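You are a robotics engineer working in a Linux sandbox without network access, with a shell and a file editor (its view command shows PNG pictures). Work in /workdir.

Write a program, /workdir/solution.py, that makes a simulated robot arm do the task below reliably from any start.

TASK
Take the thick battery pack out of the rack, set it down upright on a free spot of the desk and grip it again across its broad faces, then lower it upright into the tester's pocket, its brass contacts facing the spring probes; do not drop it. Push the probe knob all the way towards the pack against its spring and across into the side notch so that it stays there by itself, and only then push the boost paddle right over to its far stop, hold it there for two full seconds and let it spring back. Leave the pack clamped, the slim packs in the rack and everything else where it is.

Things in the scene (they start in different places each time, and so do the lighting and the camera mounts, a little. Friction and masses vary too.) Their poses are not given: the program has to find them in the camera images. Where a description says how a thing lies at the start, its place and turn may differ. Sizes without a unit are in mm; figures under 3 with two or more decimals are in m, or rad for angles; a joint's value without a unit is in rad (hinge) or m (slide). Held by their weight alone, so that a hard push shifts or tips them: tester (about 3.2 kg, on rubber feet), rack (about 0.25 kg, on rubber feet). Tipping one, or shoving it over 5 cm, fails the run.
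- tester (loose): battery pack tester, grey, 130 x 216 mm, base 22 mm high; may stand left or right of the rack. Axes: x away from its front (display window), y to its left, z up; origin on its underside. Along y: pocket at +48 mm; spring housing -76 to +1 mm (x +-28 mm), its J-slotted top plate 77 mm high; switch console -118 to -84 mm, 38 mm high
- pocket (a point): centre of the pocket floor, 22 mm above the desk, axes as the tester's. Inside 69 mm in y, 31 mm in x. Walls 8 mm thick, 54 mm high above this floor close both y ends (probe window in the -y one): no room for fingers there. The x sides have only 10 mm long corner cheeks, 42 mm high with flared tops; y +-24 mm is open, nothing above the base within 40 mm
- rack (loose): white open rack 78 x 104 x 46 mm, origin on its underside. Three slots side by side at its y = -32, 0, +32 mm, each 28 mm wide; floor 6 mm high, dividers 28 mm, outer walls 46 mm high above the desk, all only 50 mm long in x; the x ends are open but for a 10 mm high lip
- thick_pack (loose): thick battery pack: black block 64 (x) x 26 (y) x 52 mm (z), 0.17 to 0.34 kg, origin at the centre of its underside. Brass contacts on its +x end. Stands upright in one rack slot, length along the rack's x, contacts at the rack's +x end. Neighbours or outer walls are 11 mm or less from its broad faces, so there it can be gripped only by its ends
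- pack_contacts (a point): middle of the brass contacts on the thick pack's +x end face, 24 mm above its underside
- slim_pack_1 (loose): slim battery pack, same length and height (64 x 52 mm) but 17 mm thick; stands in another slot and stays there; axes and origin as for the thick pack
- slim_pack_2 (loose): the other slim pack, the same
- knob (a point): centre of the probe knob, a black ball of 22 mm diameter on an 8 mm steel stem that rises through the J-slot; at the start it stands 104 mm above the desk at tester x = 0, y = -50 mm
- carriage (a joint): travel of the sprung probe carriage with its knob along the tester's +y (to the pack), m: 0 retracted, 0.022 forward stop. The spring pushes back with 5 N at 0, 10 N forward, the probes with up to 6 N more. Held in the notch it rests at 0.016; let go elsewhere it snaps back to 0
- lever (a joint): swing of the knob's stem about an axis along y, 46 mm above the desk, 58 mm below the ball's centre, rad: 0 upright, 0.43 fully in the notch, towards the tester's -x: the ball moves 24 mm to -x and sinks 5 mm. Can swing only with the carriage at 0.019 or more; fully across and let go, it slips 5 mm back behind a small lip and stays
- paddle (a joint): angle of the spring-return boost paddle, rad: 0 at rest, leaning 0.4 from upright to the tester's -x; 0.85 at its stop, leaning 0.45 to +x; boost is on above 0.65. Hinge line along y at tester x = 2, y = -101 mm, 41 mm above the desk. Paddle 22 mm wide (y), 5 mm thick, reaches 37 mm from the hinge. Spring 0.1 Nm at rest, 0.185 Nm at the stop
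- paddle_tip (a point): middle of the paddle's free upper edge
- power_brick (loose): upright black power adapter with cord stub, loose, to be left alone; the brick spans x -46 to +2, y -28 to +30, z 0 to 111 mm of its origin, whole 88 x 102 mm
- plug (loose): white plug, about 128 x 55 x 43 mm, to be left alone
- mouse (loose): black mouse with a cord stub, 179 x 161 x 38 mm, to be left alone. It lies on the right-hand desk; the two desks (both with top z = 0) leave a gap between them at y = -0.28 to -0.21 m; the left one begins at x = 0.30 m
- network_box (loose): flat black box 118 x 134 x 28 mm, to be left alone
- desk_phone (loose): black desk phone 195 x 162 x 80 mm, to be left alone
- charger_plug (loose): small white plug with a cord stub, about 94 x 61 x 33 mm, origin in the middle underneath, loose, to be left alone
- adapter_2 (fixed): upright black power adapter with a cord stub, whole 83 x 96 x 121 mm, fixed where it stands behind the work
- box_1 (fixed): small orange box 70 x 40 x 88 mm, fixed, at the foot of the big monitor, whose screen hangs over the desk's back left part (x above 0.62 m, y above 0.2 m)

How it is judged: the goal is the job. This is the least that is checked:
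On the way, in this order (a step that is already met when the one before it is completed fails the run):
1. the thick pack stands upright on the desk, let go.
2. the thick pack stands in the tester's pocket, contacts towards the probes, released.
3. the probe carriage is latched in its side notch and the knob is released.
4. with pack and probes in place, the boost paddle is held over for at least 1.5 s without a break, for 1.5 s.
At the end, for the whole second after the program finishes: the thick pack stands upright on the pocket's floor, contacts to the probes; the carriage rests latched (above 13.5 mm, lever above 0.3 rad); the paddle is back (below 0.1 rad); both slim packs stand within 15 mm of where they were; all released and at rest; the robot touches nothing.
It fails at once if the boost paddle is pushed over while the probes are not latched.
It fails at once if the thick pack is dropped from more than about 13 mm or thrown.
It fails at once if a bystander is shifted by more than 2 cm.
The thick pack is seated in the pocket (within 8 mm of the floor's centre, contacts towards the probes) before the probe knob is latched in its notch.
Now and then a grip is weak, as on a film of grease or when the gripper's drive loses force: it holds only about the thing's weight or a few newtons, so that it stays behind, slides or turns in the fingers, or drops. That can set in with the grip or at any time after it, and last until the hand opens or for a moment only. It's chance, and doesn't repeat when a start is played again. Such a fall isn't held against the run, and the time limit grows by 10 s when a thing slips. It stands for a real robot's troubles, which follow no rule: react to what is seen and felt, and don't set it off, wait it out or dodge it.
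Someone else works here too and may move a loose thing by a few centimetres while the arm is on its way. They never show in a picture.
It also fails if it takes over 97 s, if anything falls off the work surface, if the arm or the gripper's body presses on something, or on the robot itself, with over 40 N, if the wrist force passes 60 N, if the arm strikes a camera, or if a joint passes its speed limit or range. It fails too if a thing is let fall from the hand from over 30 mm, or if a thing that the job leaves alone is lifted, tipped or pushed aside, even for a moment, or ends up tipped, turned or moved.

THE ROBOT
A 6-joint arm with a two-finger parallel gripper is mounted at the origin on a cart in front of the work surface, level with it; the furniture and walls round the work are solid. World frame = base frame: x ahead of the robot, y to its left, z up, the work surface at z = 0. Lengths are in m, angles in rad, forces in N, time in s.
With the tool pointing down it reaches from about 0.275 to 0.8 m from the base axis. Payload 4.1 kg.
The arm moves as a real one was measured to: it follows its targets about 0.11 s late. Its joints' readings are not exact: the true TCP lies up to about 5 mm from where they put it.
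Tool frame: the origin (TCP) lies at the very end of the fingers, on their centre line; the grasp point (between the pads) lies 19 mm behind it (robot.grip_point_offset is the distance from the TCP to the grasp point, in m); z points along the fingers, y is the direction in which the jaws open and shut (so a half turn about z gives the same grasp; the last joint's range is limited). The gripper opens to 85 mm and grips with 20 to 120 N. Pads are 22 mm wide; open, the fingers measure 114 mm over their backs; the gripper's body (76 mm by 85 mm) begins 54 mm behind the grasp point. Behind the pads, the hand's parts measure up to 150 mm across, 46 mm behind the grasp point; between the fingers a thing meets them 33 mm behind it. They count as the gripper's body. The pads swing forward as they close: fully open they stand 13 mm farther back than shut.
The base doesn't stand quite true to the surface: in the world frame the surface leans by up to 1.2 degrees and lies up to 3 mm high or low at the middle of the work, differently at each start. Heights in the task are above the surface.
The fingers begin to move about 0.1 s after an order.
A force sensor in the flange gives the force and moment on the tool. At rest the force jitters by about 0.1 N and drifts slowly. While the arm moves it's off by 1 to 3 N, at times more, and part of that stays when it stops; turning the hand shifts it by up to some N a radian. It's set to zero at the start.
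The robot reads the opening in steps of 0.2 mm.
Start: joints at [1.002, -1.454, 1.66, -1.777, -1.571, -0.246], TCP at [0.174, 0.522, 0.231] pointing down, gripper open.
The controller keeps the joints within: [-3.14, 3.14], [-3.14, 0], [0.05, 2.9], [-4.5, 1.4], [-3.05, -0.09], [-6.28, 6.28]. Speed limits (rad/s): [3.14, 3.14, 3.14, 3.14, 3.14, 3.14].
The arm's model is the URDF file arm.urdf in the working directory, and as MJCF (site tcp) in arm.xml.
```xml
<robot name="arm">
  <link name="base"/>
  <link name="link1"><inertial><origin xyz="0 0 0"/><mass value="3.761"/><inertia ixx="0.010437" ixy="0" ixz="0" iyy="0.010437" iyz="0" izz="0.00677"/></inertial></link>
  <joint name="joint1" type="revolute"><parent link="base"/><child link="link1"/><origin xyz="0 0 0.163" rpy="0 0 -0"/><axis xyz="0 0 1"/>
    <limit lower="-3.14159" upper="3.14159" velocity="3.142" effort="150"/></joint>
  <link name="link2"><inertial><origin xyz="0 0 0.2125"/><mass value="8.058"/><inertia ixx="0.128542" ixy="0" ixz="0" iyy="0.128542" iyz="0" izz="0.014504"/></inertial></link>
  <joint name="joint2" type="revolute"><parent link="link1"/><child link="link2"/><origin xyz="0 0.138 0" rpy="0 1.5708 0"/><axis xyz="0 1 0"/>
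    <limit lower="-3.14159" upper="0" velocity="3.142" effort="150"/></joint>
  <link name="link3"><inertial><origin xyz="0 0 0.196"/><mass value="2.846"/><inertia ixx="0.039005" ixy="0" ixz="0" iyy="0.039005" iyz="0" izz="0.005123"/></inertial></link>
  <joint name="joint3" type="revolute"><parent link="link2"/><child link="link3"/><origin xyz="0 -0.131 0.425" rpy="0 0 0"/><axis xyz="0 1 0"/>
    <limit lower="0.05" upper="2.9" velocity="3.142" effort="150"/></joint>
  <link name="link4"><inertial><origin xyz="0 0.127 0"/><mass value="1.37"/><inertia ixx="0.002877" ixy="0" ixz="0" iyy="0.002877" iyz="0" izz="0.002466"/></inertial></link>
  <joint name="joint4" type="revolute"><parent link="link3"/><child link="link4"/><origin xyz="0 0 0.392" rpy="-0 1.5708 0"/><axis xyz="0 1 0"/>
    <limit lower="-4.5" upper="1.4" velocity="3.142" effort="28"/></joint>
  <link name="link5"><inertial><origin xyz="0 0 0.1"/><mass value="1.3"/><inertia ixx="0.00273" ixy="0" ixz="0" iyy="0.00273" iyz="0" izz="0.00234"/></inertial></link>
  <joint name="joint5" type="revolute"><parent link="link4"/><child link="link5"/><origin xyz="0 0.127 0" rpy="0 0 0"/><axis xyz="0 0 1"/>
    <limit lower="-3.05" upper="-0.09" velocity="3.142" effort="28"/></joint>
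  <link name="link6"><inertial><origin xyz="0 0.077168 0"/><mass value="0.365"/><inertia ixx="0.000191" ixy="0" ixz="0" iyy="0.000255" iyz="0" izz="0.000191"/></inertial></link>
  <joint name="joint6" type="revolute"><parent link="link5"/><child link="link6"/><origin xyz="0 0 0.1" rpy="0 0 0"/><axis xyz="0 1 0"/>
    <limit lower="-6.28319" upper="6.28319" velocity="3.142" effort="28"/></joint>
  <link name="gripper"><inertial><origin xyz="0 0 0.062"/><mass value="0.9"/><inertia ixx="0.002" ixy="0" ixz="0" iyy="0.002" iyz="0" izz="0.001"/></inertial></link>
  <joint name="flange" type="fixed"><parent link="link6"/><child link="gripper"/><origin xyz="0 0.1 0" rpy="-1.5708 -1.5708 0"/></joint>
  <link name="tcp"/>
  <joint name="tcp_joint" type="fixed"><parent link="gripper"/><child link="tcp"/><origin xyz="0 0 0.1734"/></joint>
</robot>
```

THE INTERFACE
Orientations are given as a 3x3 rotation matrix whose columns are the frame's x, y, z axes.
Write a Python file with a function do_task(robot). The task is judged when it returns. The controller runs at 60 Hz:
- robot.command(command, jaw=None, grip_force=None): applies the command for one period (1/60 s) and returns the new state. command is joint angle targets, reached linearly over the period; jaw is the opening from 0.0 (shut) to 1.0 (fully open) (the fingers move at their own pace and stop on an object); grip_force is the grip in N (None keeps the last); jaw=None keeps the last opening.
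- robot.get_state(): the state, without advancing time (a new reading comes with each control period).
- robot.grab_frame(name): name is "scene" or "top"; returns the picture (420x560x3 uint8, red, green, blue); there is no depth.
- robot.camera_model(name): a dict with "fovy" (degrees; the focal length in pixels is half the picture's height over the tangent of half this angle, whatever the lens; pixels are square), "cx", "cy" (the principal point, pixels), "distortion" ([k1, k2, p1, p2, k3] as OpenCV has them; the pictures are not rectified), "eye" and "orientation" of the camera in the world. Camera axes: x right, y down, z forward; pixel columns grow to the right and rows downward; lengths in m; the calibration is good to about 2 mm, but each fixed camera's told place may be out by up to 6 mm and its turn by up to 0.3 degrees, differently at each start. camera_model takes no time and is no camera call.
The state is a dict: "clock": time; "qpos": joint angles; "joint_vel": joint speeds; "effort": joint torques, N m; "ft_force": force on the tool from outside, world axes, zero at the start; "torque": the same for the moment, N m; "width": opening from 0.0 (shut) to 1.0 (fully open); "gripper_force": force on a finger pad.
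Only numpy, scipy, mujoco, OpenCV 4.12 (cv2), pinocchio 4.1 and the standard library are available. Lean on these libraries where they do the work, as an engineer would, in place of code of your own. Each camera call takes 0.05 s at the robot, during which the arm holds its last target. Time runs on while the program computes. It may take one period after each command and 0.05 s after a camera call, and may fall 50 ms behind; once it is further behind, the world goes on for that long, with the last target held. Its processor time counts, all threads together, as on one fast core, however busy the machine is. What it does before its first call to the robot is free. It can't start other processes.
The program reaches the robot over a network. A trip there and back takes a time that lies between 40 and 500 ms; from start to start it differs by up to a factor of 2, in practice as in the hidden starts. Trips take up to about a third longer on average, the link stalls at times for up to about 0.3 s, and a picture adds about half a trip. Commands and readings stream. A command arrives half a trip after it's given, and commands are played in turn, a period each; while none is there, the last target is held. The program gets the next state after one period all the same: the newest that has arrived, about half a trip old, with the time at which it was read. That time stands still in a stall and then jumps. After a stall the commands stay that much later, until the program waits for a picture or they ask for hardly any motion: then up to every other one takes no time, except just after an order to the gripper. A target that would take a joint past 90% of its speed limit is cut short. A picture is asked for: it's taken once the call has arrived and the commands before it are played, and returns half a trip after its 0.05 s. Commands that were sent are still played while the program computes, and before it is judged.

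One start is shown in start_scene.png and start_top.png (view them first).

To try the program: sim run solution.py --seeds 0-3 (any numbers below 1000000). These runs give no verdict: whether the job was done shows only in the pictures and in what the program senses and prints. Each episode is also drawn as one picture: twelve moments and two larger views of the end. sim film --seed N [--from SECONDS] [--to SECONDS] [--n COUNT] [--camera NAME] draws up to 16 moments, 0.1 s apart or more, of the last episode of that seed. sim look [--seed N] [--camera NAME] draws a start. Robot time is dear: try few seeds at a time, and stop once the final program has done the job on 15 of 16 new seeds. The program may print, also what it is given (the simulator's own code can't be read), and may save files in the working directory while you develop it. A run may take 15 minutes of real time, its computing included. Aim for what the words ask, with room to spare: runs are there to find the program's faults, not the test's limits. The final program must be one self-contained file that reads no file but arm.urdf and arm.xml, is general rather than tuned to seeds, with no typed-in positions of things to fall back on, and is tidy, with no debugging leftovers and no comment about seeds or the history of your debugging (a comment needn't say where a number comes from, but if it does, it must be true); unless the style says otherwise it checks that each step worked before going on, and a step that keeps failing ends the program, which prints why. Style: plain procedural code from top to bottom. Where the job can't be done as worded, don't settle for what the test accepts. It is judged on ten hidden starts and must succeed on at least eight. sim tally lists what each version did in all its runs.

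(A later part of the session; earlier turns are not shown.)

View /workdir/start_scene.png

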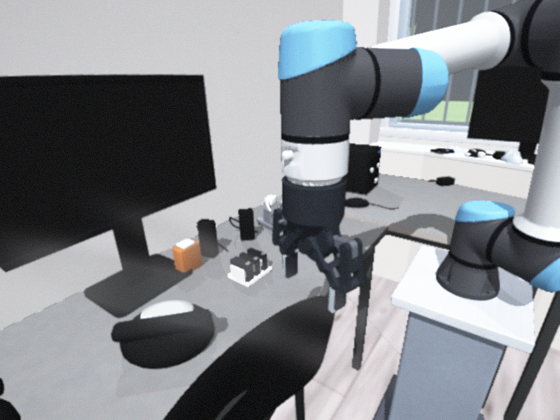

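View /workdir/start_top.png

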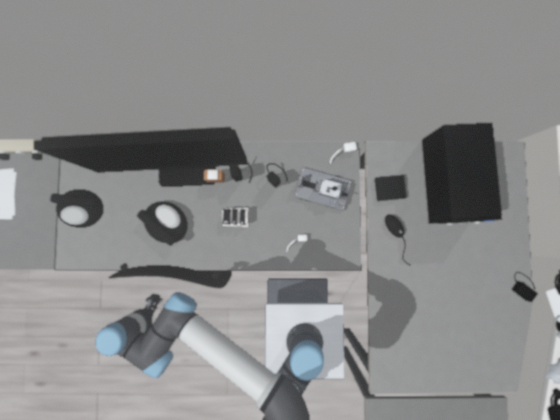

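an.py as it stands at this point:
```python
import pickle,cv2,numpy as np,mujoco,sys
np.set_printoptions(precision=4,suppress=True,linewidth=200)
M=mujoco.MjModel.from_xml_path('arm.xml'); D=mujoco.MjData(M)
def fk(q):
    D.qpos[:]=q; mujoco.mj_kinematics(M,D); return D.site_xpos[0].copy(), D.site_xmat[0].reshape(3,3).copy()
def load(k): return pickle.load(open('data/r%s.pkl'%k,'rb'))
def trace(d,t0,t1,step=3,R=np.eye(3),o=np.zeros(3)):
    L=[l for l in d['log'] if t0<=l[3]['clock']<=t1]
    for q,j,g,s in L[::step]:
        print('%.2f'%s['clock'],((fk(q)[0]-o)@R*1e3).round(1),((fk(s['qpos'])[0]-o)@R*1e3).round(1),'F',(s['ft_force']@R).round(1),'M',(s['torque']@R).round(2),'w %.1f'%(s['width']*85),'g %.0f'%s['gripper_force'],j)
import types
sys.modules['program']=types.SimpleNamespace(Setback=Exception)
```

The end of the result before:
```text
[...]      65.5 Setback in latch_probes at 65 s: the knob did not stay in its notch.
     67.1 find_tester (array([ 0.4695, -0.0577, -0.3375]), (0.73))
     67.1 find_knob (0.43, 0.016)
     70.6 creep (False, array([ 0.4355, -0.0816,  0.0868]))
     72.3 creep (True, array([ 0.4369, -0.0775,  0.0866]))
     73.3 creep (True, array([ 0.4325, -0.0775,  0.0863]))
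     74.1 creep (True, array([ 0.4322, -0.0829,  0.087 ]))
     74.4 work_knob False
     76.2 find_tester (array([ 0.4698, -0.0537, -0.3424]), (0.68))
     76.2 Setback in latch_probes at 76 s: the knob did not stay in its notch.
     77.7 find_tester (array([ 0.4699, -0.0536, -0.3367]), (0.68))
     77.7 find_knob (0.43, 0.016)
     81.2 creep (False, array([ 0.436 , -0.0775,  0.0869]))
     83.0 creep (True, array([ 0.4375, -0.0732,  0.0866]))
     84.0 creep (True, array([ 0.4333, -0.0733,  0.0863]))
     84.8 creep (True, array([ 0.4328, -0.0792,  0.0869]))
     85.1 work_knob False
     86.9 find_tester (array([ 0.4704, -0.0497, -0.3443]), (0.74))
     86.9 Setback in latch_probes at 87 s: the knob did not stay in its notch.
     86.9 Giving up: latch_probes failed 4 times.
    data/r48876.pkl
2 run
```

```bash
cd /workdir && python -c "
from an import *
from scipy.spatial.transform import Rotation as Ro
d=load(20610); R=Ro.from_euler('z',-.1).as_matrix()
trace(d,46.5,51.3,6,R,np.array([0.5684,0.1721,0.0977]))
d=load(48876); R=Ro.from_euler('z',-.28).as_matrix()
print()
trace(d,46.2,53,6,R,np.array([ 0.4534, -0.1155,  0.0917]))
print()
trace(d,59.8,63.7,6,R,np.array([ 0.4534, -0.1155,  0.0917]))
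" | sed 's/0.5647058823529412/o/'
```

```text
46.51 [ 0.1 22.7 -1.9] [ 1.5 20.4 -0.2] F [ -5.4 -12.8  19.9] M [-4.22  0.38 -0.11] w 18.7 g 50 0.0
46.60 [ 0.1 23.1 -1.9] [ 1.5 20.8 -0.2] F [ -5.4 -13.3  20.6] M [-4.28  0.39 -0.12] w 18.7 g 50 0.0
46.71 [ 0.1 23.5 -1.9] [ 1.5 21.2 -0.2] F [ -5.  -13.5  19.9] M [-4.35  0.38 -0.11] w 18.7 g 50 0.0
46.81 [ 0.1 23.9 -1.9] [ 1.6 21.5 -0.2] F [ -5.2 -14.8  20.5] M [-4.77  0.38 -0.1 ] w 18.7 g 50 0.0
46.91 [ 0.1 23.1 -1.9] [ 1.6 21.7 -0.2] F [ -5.5 -16.4  20.6] M [-5.28  0.4  -0.1 ] w 18.7 g 50 0.0
47.01 [ 0.1 22.4 -1.9] [ 1.7 21.6 -0.2] F [ -5.4 -16.   20.4] M [-5.17  0.37 -0.11] w 18.7 g 50 0.0
47.10 [-1.8 22.4 -1.8] [ 1.6 21.3 -0.2] F [ -4.9 -12.4  19.9] M [-4.17  0.36 -0.12] w 18.7 g 50 0.0
47.21 [-4.1 22.4 -1.7] [ 1.  20.9 -0.2] F [ -4.3 -12.9  19.4] M [-4.14  0.25 -0.1 ] w 18.7 g 50 0.0
47.30 [-6.4 22.4 -1.8] [-0.7 20.9 -0.2] F [ -4.3 -12.6  18.2] M [-4.1   0.12 -0.11] w 18.7 g 50 0.0
47.41 [-8.7 22.4 -2. ] [-3.2 20.9 -0.2] F [ -3.7 -12.9  17. ] M [-4.12 -0.05 -0.1 ] w 18.7 g 50 0.0
47.51 [-10.9  22.4  -2.3] [-5.5 20.9 -0.4] F [ -3.3 -12.5  15.8] M [-4.14 -0.25 -0.1 ] w 18.7 g 50 0.0
47.61 [-13.2  22.4  -2.7] [-7.7 20.9 -0.6] F [ -2.9 -11.8  15.1] M [-4.12 -0.44 -0.1 ] w 18.7 g 50 0.0
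47.71 [-15.4  22.4  -3.2] [-9.9 20.9 -1. ] F [ -2.3 -12.4  14.3] M [-4.11 -0.66 -0.1 ] w 18.7 g 50 0.0
47.80 [-17.6  22.4  -3.8] [-12.   20.9  -1.4] F [ -3.3 -12.6  13.4] M [-3.73 -0.48 -0.28] w 18.7 g 50 0.0
47.91 [-19.8  22.4  -4.6] [-14.6  20.9  -2.1] F [ -3.3 -12.1  13.5] M [-3.99 -0.54  0.08] w 18.7 g 50 0.0
48.01 [-21.9  22.4  -5.4] [-16.9  20.9  -2.9] F [ -4.1 -12.9  13.7] M [-4.   -0.17  0.15] w 18.7 g 50 0.0
48.11 [-24.1  22.4  -6.3] [-19.   20.9  -3.5] F [ -3.6 -12.5  14.2] M [-4.04 -0.34  0.15] w 18.7 g 50 0.0
48.21 [-24.6  22.4  -6.2] [-21.2  21.   -4.3] F [ -5.2 -12.5  15.6] M [-4.07  0.15  0.09] w 18.7 g 51 0.0
48.31 [-25.   22.4  -6.1] [-22.7  21.   -4.8] F [ -5.  -12.6  14.7] M [-4.04 -0.03  0.1 ] w 18.7 g 51 0.0
48.41 [-25.5  22.4  -6.1] [-23.5  21.   -5. ] F [ -3.5 -12.4  12.2] M [-3.93 -0.34  0.1 ] w 18.7 g 51 0.0
48.51 [-26.   22.4  -6.1] [-24.1  20.9  -5.2] F [ -5.7 -12.1   9.8] M [-3.73  0.27 -0.27] w 18.7 g 51 0.0
48.61 [-26.5  22.4  -6.1] [-24.9  21.   -5.4] F [ -4.5 -12.5   8.4] M [-3.84  0.02 -0.03] w 18.7 g 51 0.0
48.71 [-27.   22.4  -6.2] [-25.4  21.   -5.5] F [ -3.9 -12.3   7.1] M [-3.82 -0.2  -0.01] w 18.7 g 51 0.0
48.81 [-27.5  22.4  -6.3] [-25.9  20.9  -5.7] F [ -3.5 -12.6   5.2] M [-3.82 -0.41 -0.02] w 18.7 g 51 0.0
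48.91 [-28.   22.4  -6.5] [-26.4  20.9  -5.8] F [ -2.6 -12.2   4.2] M [-3.81 -0.6  -0.02] w 18.7 g 51 0.0
49.01 [-28.5  22.5  -6.6] [-26.9  20.9  -6. ] F [ -1.7 -12.2   3.2] M [-3.81 -0.77 -0.01] w 18.7 g 51 0.0
49.11 [-29.   22.5  -6.8] [-27.4  20.9  -6.2] F [ -1.5 -12.1   2.9] M [-3.8  -0.92 -0.01] w 18.7 g 51 0.0
49.21 [-29.5  22.5  -7. ] [-27.8  20.9  -6.3] F [ -2.1 -11.1   3.9] M [-3.55 -0.75 -0.06] w 18.7 g 51 0.0
49.30 [-30.   22.5  -7.1] [-28.3  21.   -6.5] F [ -2.  -11.2   3.7] M [-3.45 -0.79 -0.07] w 18.7 g 51 0.0
49.41 [-30.5  22.5  -7.3] [-28.8  21.   -6.6] F [ -1.  -11.4   2.8] M [-3.45 -0.98 -0.07] w 18.7 g 51 0.0
49.51 [-31.   22.5  -7.5] [-29.3  21.   -6.8] F [ -0.8 -10.6   2.2] M [-3.45 -1.12 -0.07] w 18.7 g 51 0.0
49.61 [-31.5  22.5  -7.7] [-29.7  21.   -7. ] F [ -0.1 -11.    1.6] M [-3.45 -1.28 -0.07] w 18.7 g 51 0.0
49.71 [-32.   22.5  -7.9] [-30.2  21.   -7.3] F [  0.5 -10.7   1. ] M [-3.45 -1.42 -0.07] w 18.7 g 51 0.0
49.81 [-32.5  22.5  -8.1] [-30.8  21.   -7.5] F [ -2.8 -10.8   3.9] M [-3.49 -0.52 -0.02] w 18.7 g 51 0.0
49.91 [-33.   22.5  -8.3] [-31.4  21.   -7.6] F [ -2.1 -11.    2.7] M [-3.57 -0.72  0.09] w 18.7 g 51 0.0
50.01 [-33.5  22.5  -8.5] [-31.7  21.   -7.7] F [  0.9 -10.9   2.4] M [-3.49 -1.47  0.1 ] w 18.7 g 51 0.0
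50.11 [-34.   22.5  -8.6] [-32.1  21.1  -7.8] F [ -0.2 -10.2   4.6] M [-3.3  -1.22  0.06] w 18.7 g 51 0.0
50.21 [-34.5  22.5  -8.8] [-32.5  21.1  -7.9] F [  1.5 -10.1   4.1] M [-3.26 -1.72  0.05] w 18.7 g 51 0.0
50.31 [-34.   22.5  -8.8] [-32.8  21.1  -7.9] F [ 2.3 -9.6  4.8] M [-3.19 -1.92  0.03] w 18.7 g 51 0.0
50.41 [-33.1  22.5  -8.8] [-33.   21.1  -8. ] F [ 2.1 -9.7  5.9] M [-3.18 -1.87  0.02] w 18.7 g 51 0.0
50.51 [-33.1  21.6  -8.8] [-32.5  21.2  -7.9] F [ -3.6 -10.4  10.5] M [-3.34 -0.37  0.02] w 18.7 g 52 0.0
50.60 [-33.1  20.6  -8.7] [-32.3  21.1  -7.9] F [-5.9 -9.4 12.2] M [-3.11  0.28  0.03] w 18.7 g 52 0.0
50.71 [-33.1  19.6  -8.6] [-32.3  20.4  -7.9] F [-6.1 -9.  11.5] M [-2.95  0.29  0.03] w 18.7 g 52 0.0
50.81 [-33.1  18.7  -8.5] [-32.3  19.4  -7.8] F [-6.  -8.2 10.4] M [-2.79  0.15  0.03] w 18.7 g 52 0.0
50.91 [-33.1  17.7  -8.4] [-32.3  18.7  -7.8] F [-4.3 -2.8  7.8] M [-1.48 -0.16  0.06] w 18.7 g 51 0.0
51.01 [-33.1  17.5  -8.4] [-32.4  18.3  -7.7] F [-3.   2.8  5.6] M [ 0.1  -0.54  0.1 ] w 18.7 g 51 o
51.11 [-33.1  17.5  -8.4] [-32.5  18.   -7.7] F [-3.6  6.4  4. ] M [ 0.85 -0.27 -0.09] w 19.4 g 32 o
51.21 [-33.1  17.5  -8.4] [-33.1  17.6  -8.3] F [-4.6  2.9  0.2] M [ 0.12  0.21 -0.16] w 33.3 g 0 o

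46.20 [0.  0.1 0. ] [-0.1  0.1  0.8] F [-2.  -1.6 -0.2] M [ 0.01 -0.02 -0.04] w 48.0 g 0 o
46.30 [0.  0.1 0. ] [-0.1  0.1  0.1] F [-2.1 -1.9 -0.3] M [ 0.01 -0.02 -0.02] w 48.0 g 0 o
46.40 [0.  0.1 0. ] [0. 0. 0.] F [-2.5 -1.7  0.2] M [ 0.01 -0.02 -0.03] w 48.0 g 0 0.0
46.50 [0.  0.1 0. ] [0. 0. 0.] F [-2.  -1.6  0.1] M [ 0.01 -0.03 -0.03] w 43.3 g 0 0.0
46.60 [0.  0.1 0. ] [ 0.1 -0.3  0.2] F [-2.2 -8.9  5.8] M [-1.82  0.01 -0.01] w 28.6 g 3 0.0
46.70 [0.  0.1 0. ] [ 0.6 -0.7  0.8] F [-2.2 -7.9  9. ] M [-1.76  0.05 -0.01] w 18.7 g 49 0.0
46.80 [0.  0.1 0. ] [ 0.6 -0.8  0.8] F [-2.6 -7.8  9. ] M [-1.75  0.05 -0.01] w 18.7 g 49 0.0
46.90 [ 0.   2.1 -0.2] [ 0.6 -0.7  0.8] F [-2.3 -8.1  9.1] M [-1.8   0.06 -0.  ] w 18.7 g 49 0.0
47.00 [ 0.   4.1 -0.4] [0.7 0.1 0.7] F [-2.  -9.3 10.8] M [-1.99  0.08 -0.  ] w 18.7 g 49 0.0
47.10 [ 0.   6.1 -0.6] [0.8 1.9 0.7] F [-3.  -9.3 12.3] M [-2.12  0.1  -0.  ] w 18.7 g 49 0.0
47.20 [ 0.   8.1 -0.7] [0.9 3.7 0.7] F [ -2.9 -10.   14.6] M [-2.26  0.11 -0.01] w 18.7 g 49 0.0
47.30 [ 0.  10.1 -0.8] [1.  5.7 0.6] F [ -2.8 -10.4  16.4] M [-2.52  0.13  0.01] w 18.7 g 49 0.0
47.40 [ 0.  12.1 -0.9] [1.1 7.6 0.6] F [ -2.3 -11.9  17.8] M [-2.7   0.14  0.02] w 18.7 g 49 0.0
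47.50 [ 0.  14.1 -0.9] [1.2 9.4 0.6] F [ -2.9 -13.2  18.8] M [-3.17  0.15  0.01] w 18.7 g 49 0.0
47.60 [ 0.  16.1 -0.9] [ 1.3 11.3  0.6] F [ -2.6 -14.8  19.1] M [-3.51  0.14  0.02] w 18.7 g 49 0.0
47.70 [ 0.  16.5 -0.9] [ 1.3 13.1  0.6] F [ -3.  -15.   19.6] M [-3.82  0.15  0.03] w 18.7 g 49 0.0
47.80 [ 0.  16.8 -0.9] [ 1.3 14.3  0.7] F [ -2.6 -16.2  19.5] M [-4.01  0.15  0.03] w 18.7 g 49 0.0
47.90 [ 0.  17.2 -0.9] [ 1.4 14.8  0.7] F [ -2.8 -16.4  19.8] M [-4.1   0.15  0.03] w 18.7 g 49 0.0
48.00 [ 0.  17.6 -0.9] [ 1.3 15.2  0.7] F [ -2.4 -16.8  19.5] M [-4.17  0.14  0.04] w 18.7 g 49 0.0
48.10 [ 0.  18.  -0.9] [ 1.3 15.6  0.6] F [ -2.2 -17.1  19.9] M [-4.23  0.14  0.04] w 18.7 g 50 0.0
48.20 [ 0.  18.4 -0.9] [ 1.3 16.   0.7] F [ -2.6 -17.2  19.2] M [-4.31  0.15  0.03] w 18.7 g 50 0.0
48.30 [ 0.  18.8 -0.9] [ 1.4 16.3  0.7] F [ -2.4 -17.4  19.8] M [-4.37  0.15  0.04] w 18.7 g 50 0.0
48.40 [ 0.  19.2 -0.9] [ 1.4 16.7  0.7] F [ -2.1 -17.5  19.9] M [-4.43  0.15  0.04] w 18.7 g 50 0.0
48.50 [ 0.  19.6 -0.9] [ 1.4 17.1  0.7] F [ -2.  -17.8  20. ] M [-4.51  0.15  0.04] w 18.7 g 50 0.0
48.60 [ 0.  20.  -0.9] [ 1.4 17.5  0.7] F [ -2.3 -18.3  19.5] M [-4.57  0.15  0.05] w 18.7 g 50 0.0
48.70 [ 0.  20.4 -0.9] [ 1.4 17.8  0.7] F [ -2.5 -18.5  19.8] M [-4.64  0.15  0.05] w 18.7 g 50 0.0
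48.80 [ 0.  20.6 -0.9] [ 1.4 18.1  0.7] F [ -2.1 -20.7  19.4] M [-5.23  0.16  0.06] w 18.7 g 50 0.0
48.90 [ 0.  19.5 -0.9] [ 1.4 18.2  0.7] F [ -2.6 -21.8  19.4] M [-5.62  0.15  0.06] w 18.7 g 50 0.0
49.00 [-0.3 19.2 -0.9] [ 1.4 18.   0.7] F [ -2.7 -18.7  19.5] M [-4.79  0.14  0.05] w 18.7 g 50 0.0
49.10 [-2.6 19.2 -0.8] [ 1.3 17.5  0.7] F [ -2.3 -17.4  19.5] M [-4.4   0.08  0.04] w 18.7 g 50 0.0
49.20 [-4.9 19.2 -0.8] [-0.  17.4  0.7] F [ -2.1 -17.1  18.6] M [-4.38 -0.03  0.03] w 18.7 g 49 0.0
49.30 [-7.2 19.2 -0.9] [-2.2 17.4  0.7] F [ -1.2 -17.1  16.6] M [-4.39 -0.2   0.02] w 18.7 g 49 0.0
49.40 [-9.5 19.2 -1.1] [-4.5 17.4  0.6] F [ -0.8 -17.4  15.4] M [-4.4  -0.38  0.02] w 18.7 g 49 0.0
49.50 [-11.8  19.2  -1.5] [-6.8 17.4  0.3] F [ -0.2 -17.6  13.7] M [-4.38 -0.6   0.  ] w 18.7 g 49 0.0
49.60 [-14.   19.2  -2. ] [-9.  17.4  0. ] F [  0.6 -17.1  13.2] M [-4.38 -0.82 -0.01] w 18.7 g 49 0.0
49.70 [-16.2  19.2  -2.5] [-11.2  17.5  -0.3] F [ -0.6 -16.1  12.6] M [-3.96 -0.6  -0.12] w 18.7 g 49 0.0
49.80 [-18.4  19.2  -3.2] [-13.6  17.5  -0.9] F [ -0.9 -16.9  12.7] M [-4.17 -0.6   0.25] w 18.7 g 49 0.0
49.90 [-20.6  19.2  -3.9] [-15.9  17.5  -1.6] F [ -2.4 -17.1  14.7] M [-4.15 -0.16  0.29] w 18.7 g 50 0.0
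50.00 [-22.7  19.2  -4.7] [-18.1  17.6  -2.2] F [ -1.6 -17.2  15.2] M [-4.13 -0.31  0.28] w 18.7 g 50 0.0
50.10 [-24.3  19.2  -5.3] [-20.3  17.5  -3. ] F [ -3.4 -17.9  16. ] M [-4.19  0.16  0.19] w 18.7 g 51 0.0
50.20 [-24.8  19.2  -5.2] [-22.1  17.5  -3.6] F [ -3.4 -17.6  17.3] M [-4.18  0.08  0.17] w 18.7 g 51 0.0
50.30 [-25.3  19.2  -5.1] [-23.2  17.5  -3.9] F [ -2.1 -17.2  13.7] M [-4.2  -0.3   0.17] w 18.7 g 50 0.0
50.40 [-25.8  19.2  -5.1] [-24.1  17.6  -4.2] F [ -2.9 -17.3   9.8] M [-4.16 -0.02  0.26] w 18.7 g 51 0.0
50.50 [-26.3  19.2  -5.2] [-24.8  17.6  -4.3] F [ -1.4 -17.2   6.3] M [-4.2  -0.41  0.27] w 18.7 g 50 0.0
50.60 [-26.8  19.2  -5.3] [-25.3  17.8  -4.4] F [ -1.2 -15.4   6. ] M [-3.69 -0.46  0.21] w 18.7 g 50 0.0
50.70 [-27.3  19.2  -5.4] [-25.8  17.9  -4.5] F [ -0.8 -15.    5.7] M [-3.47 -0.53  0.17] w 18.7 g 50 0.0
50.80 [-27.8  19.2  -5.5] [-26.3  17.9  -4.6] F [ -0.  -14.7   4.2] M [-3.51 -0.76  0.18] w 18.7 g 50 0.0
50.90 [-28.3  19.2  -5.7] [-26.8  17.9  -4.8] F [  1.  -14.2   2.9] M [-3.52 -0.96  0.18] w 18.7 g 50 0.0
51.00 [-28.8  19.2  -5.9] [-27.3  17.9  -5. ] F [  1.3 -14.5   2.4] M [-3.54 -1.14  0.17] w 18.7 g 50 0.0
51.10 [-29.3  19.3  -6. ] [-27.8  17.9  -5.1] F [  0.6 -14.2   4.2] M [-3.31 -0.94  0.14] w 18.7 g 50 0.0
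51.20 [-29.8  19.3  -6.2] [-28.2  18.   -5.3] F [  0.5 -14.1   3.2] M [-3.28 -1.04  0.12] w 18.7 g 50 0.0
51.30 [-30.3  19.3  -6.4] [-28.7  18.   -5.5] F [  1.2 -13.9   2.5] M [-3.3  -1.22  0.13] w 18.7 g 50 0.0
51.40 [-30.8  19.3  -6.6] [-29.3  18.   -5.7] F [  0.  -14.8   3.1] M [-3.36 -0.81 -0.23] w 18.7 g 50 0.0
51.50 [-31.3  19.3  -6.7] [-29.8  18.   -5.8] F [  0.6 -14.7   3.3] M [-3.28 -0.99 -0.37] w 18.7 g 50 0.0
51.60 [-31.8  19.3  -6.9] [-30.4  18.   -6. ] F [ -1.1 -14.1   5.2] M [-3.32 -0.5   0.28] w 18.7 g 51 0.0
51.70 [-32.3  19.3  -7. ] [-30.9  18.   -6.2] F [ -0.1 -14.    4.2] M [-3.33 -0.73  0.28] w 18.7 g 50 0.0
51.80 [-32.8  19.3  -7.2] [-31.3  18.   -6.3] F [  0.6 -14.1   2. ] M [-3.33 -1.01  0.28] w 18.7 g 50 0.0
51.90 [-33.3  19.3  -7.4] [-31.9  18.1  -6.5] F [  0.5 -13.2   2.8] M [-3.18 -0.97  0.25] w 18.7 g 50 0.0
52.00 [-33.8  19.3  -7.5] [-32.3  18.1  -6.6] F [  1.1 -12.8   3.3] M [-3.1  -1.18  0.23] w 18.7 g 50 0.0
52.10 [-34.3  19.3  -7.7] [-32.6  18.1  -6.7] F [  4.6 -13.2   2.3] M [-3.1  -1.94  0.23] w 18.7 g 50 0.0
52.20 [-33.9  19.3  -7.7] [-33.   18.1  -6.8] F [  3.6 -12.4   5. ] M [-2.92 -1.76  0.21] w 18.7 g 50 0.0
52.30 [-32.9  19.3  -7.7] [-33.   18.1  -6.8] F [  3.1 -12.3   5.5] M [-2.88 -1.69  0.2 ] w 18.7 g 50 0.0
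52.40 [-32.9  18.4  -7.7] [-32.5  18.1  -6.8] F [ -4.2 -11.9  12.7] M [-2.78  0.18  0.2 ] w 18.7 g 51 0.0
52.50 [-32.9  17.4  -7.6] [-32.2  17.8  -6.8] F [-5.3 -9.6 15.2] M [-2.13  0.51  0.23] w 18.7 g 51 0.0
52.60 [-32.9  16.9  -7.5] [-32.2  17.4  -6.7] F [-5.3 -4.3 14.3] M [-0.69  0.42  0.24] w 18.7 g 51 o
52.70 [-32.9  16.9  -7.5] [-32.2  17.1  -6.7] F [-4.1  0.1 13. ] M [0.5  0.2  0.27] w 18.7 g 51 o
52.80 [-32.9  16.9  -7.5] [-32.8  17.   -7.3] F [-2.3 -2.  -0.1] M [ 0.02 -0.01 -0.03] w 30.8 g 0 o
52.90 [-32.9  16.9  -7.5] [-32.9  16.9  -7.5] F [-2.3 -2.2  0. ] M [ 0.01 -0.01 -0.03] w 45.5 g 0 o
53.00 [-32.9  16.9  -4.2] [-32.9  16.9  -7.4] F [-2.1 -1.9  0.3] M [ 0.02 -0.02 -0.04] w 48.0 g 0 o

59.80 [-25.7  23.   -4.9] [-25.7  23.   -3.4] F [-2.  -1.8 -0. ] M [ 0.01 -0.02 -0.03] w 48.0 g 0 o
59.90 [-25.7  23.   -4.9] [-25.7  23.   -4.7] F [-2.4 -1.6  0.3] M [ 0.01 -0.03 -0.04] w 48.0 g 0 o
60.00 [-25.7  23.   -4.9] [-25.7  23.   -4.9] F [-2.2 -1.5  0.2] M [ 0.01 -0.03 -0.04] w 48.0 g 0 0.0
60.10 [-25.7  23.   -4.9] [-25.7  23.   -4.9] F [-2.3 -1.6  0.2] M [ 0.01 -0.02 -0.04] w 48.0 g 0 0.0
60.20 [-25.7  23.   -4.9] [-25.7  23.   -5. ] F [-2.6 -1.7  0.1] M [ 0.   -0.03 -0.03] w 36.0 g 0 0.0
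60.30 [-25.7  23.   -4.9] [-25.5  21.7  -4.5] F [ -9.3 -17.4  13.3] M [-4.09  1.79 -0.06] w 21.3 g 7 0.0
60.40 [-25.7  23.   -4.9] [-25.3  21.6  -4.2] F [ -9.9 -15.4  15.9] M [-3.76  2.03 -0.08] w 18.7 g 48 0.0
60.50 [-25.7  23.1  -5. ] [-25.3  21.6  -4.2] F [-10.3 -15.3  15.2] M [-3.77  2.01 -0.09] w 18.7 g 48 0.0
60.60 [-25.6  23.5  -5.1] [-25.3  21.6  -4.2] F [ -9.9 -15.5  15.8] M [-3.84  2.05 -0.09] w 18.7 g 48 0.0
60.70 [-25.6  23.9  -5.2] [-25.3  21.8  -4.2] F [-11.  -16.1  17.1] M [-3.97  2.24 -0.1 ] w 18.7 g 48 0.0
60.80 [-25.6  24.3  -5.2] [-25.2  22.1  -4.2] F [-11.5 -16.3  18.8] M [-4.05  2.41 -0.1 ] w 18.7 g 49 0.0
60.90 [-25.6  24.7  -5.3] [-25.2  22.5  -4.3] F [-12.2 -16.4  19.8] M [-4.1   2.53 -0.1 ] w 18.7 g 49 0.0
61.00 [-25.6  25.1  -5.3] [-25.2  22.8  -4.3] F [-12.5 -17.   20.1] M [-4.17  2.61 -0.11] w 18.7 g 49 0.0
61.10 [-25.5  25.5  -5.3] [-25.1  23.2  -4.3] F [-12.5 -17.6  20.5] M [-4.25  2.65 -0.1 ] w 18.7 g 49 0.0
61.20 [-25.5  25.9  -5.2] [-25.1  23.6  -4.2] F [-12.4 -17.6  20.9] M [-4.32  2.67 -0.11] w 18.7 g 49 0.0
61.30 [-25.5  26.3  -5.2] [-25.1  24.   -4.2] F [-12.2 -17.8  21.1] M [-4.38  2.68 -0.11] w 18.7 g 49 0.0
61.40 [-25.5  26.7  -5.2] [-25.1  24.3  -4.2] F [-12.6 -18.2  20.5] M [-4.45  2.68 -0.11] w 18.7 g 49 0.0
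61.50 [-25.5  27.1  -5.2] [-25.   24.7  -4.2] F [-12.4 -18.5  20.2] M [-4.52  2.68 -0.1 ] w 18.7 g 49 0.0
61.60 [-25.4  27.3  -5.2] [-25.   25.   -4.2] F [-12.6 -20.5  20.6] M [-5.13  2.68 -0.11] w 18.7 g 49 0.0
61.70 [-25.5  26.2  -5.2] [-25.   25.2  -4.2] F [-12.4 -21.9  20.1] M [-5.54  2.66 -0.11] w 18.7 g 49 0.0
61.80 [-25.5  25.9  -5.2] [-25.   24.9  -4.2] F [-12.5 -18.8  19.9] M [-4.7   2.59 -0.11] w 18.7 g 49 0.0
61.90 [-26.   25.9  -5. ] [-25.1  24.4  -4.2] F [-11.9 -17.   20.1] M [-4.29  2.53 -0.09] w 18.7 g 49 0.0
62.00 [-26.5  25.9  -4.9] [-25.4  24.3  -4.2] F [ -9.8 -17.1  15.3] M [-4.27  1.98 -0.09] w 18.7 g 48 0.0
62.10 [-27.   26.   -4.8] [-25.9  24.3  -4.3] F [ -7.4 -17.2   9.9] M [-4.34  1.3  -0.09] w 18.7 g 49 0.0
62.20 [-27.5  26.   -4.9] [-26.4  24.4  -4.3] F [ -5.  -17.    5.4] M [-4.39  0.67 -0.09] w 18.7 g 49 0.0
62.30 [-28.   26.   -5.1] [-26.8  24.5  -4.4] F [ -2.4 -16.6   2.5] M [-4.11 -0.16 -0.09] w 18.7 g 49 0.0
62.40 [-28.5  26.1  -5.2] [-27.2  24.6  -4.5] F [ -1.  -14.9   3.8] M [-3.66 -0.32 -0.13] w 18.7 g 49 0.0
62.50 [-29.   26.1  -5.4] [-27.6  24.7  -4.5] F [  1.2 -14.9   3.2] M [-3.65 -0.95 -0.13] w 18.7 g 49 0.0
62.60 [-29.5  26.1  -5.6] [-27.8  24.7  -4.6] F [  4.  -14.7   2.4] M [-3.66 -1.71 -0.13] w 18.7 g 49 0.0
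62.70 [-29.1  26.1  -5.6] [-28.2  24.7  -4.7] F [  3.2 -14.8   4.7] M [-3.5  -1.5  -0.15] w 18.7 g 49 0.0
62.80 [-28.1  26.   -5.6] [-28.3  24.7  -4.7] F [  2.8 -14.4   5.9] M [-3.49 -1.39 -0.14] w 18.7 g 49 0.0
62.90 [-28.1  25.2  -5.6] [-27.8  24.7  -4.7] F [ -4.4 -14.1  12.6] M [-3.48  0.54 -0.14] w 18.7 g 50 0.0
63.00 [-28.2  24.2  -5.4] [-27.6  24.3  -4.7] F [ -6.4 -13.6  14.3] M [-3.38  1.15 -0.14] w 18.7 g 50 0.0
63.10 [-28.2  23.2  -5.3] [-27.6  23.5  -4.7] F [ -5.9 -13.1  13.2] M [-3.24  0.98 -0.15] w 18.7 g 50 0.0
63.20 [-28.3  22.2  -5.2] [-27.7  22.6  -4.6] F [ -4.9 -13.   10.1] M [-3.09  0.62 -0.14] w 18.7 g 49 0.0
63.30 [-28.3  21.2  -5.1] [-27.8  22.   -4.6] F [-3.7 -6.9  7.8] M [-1.58  0.23 -0.14] w 18.7 g 49 0.0
63.40 [-28.4  21.1  -5.1] [-27.8  21.6  -4.6] F [-1.9 -1.4  7.1] M [ 0.02 -0.08 -0.14] w 18.7 g 49 o
63.50 [-28.4  21.1  -5.1] [-27.9  21.3  -4.7] F [-1.6  1.9  2.3] M [ 1.   -0.11 -0.04] w 21.1 g 2 o
63.60 [-28.4  21.1  -5.1] [-28.3  21.1  -5. ] F [-1.7 -1.7 -0.1] M [ 0.01 -0.01 -0.03] w 35.7 g 0 o
63.70 [-28.4  21.1  -5. ] [-28.4  21.1  -5.1] F [-1.6 -1.5  0.4] M [ 0.01 -0.02 -0.03] w 47.8 g 0 o
```

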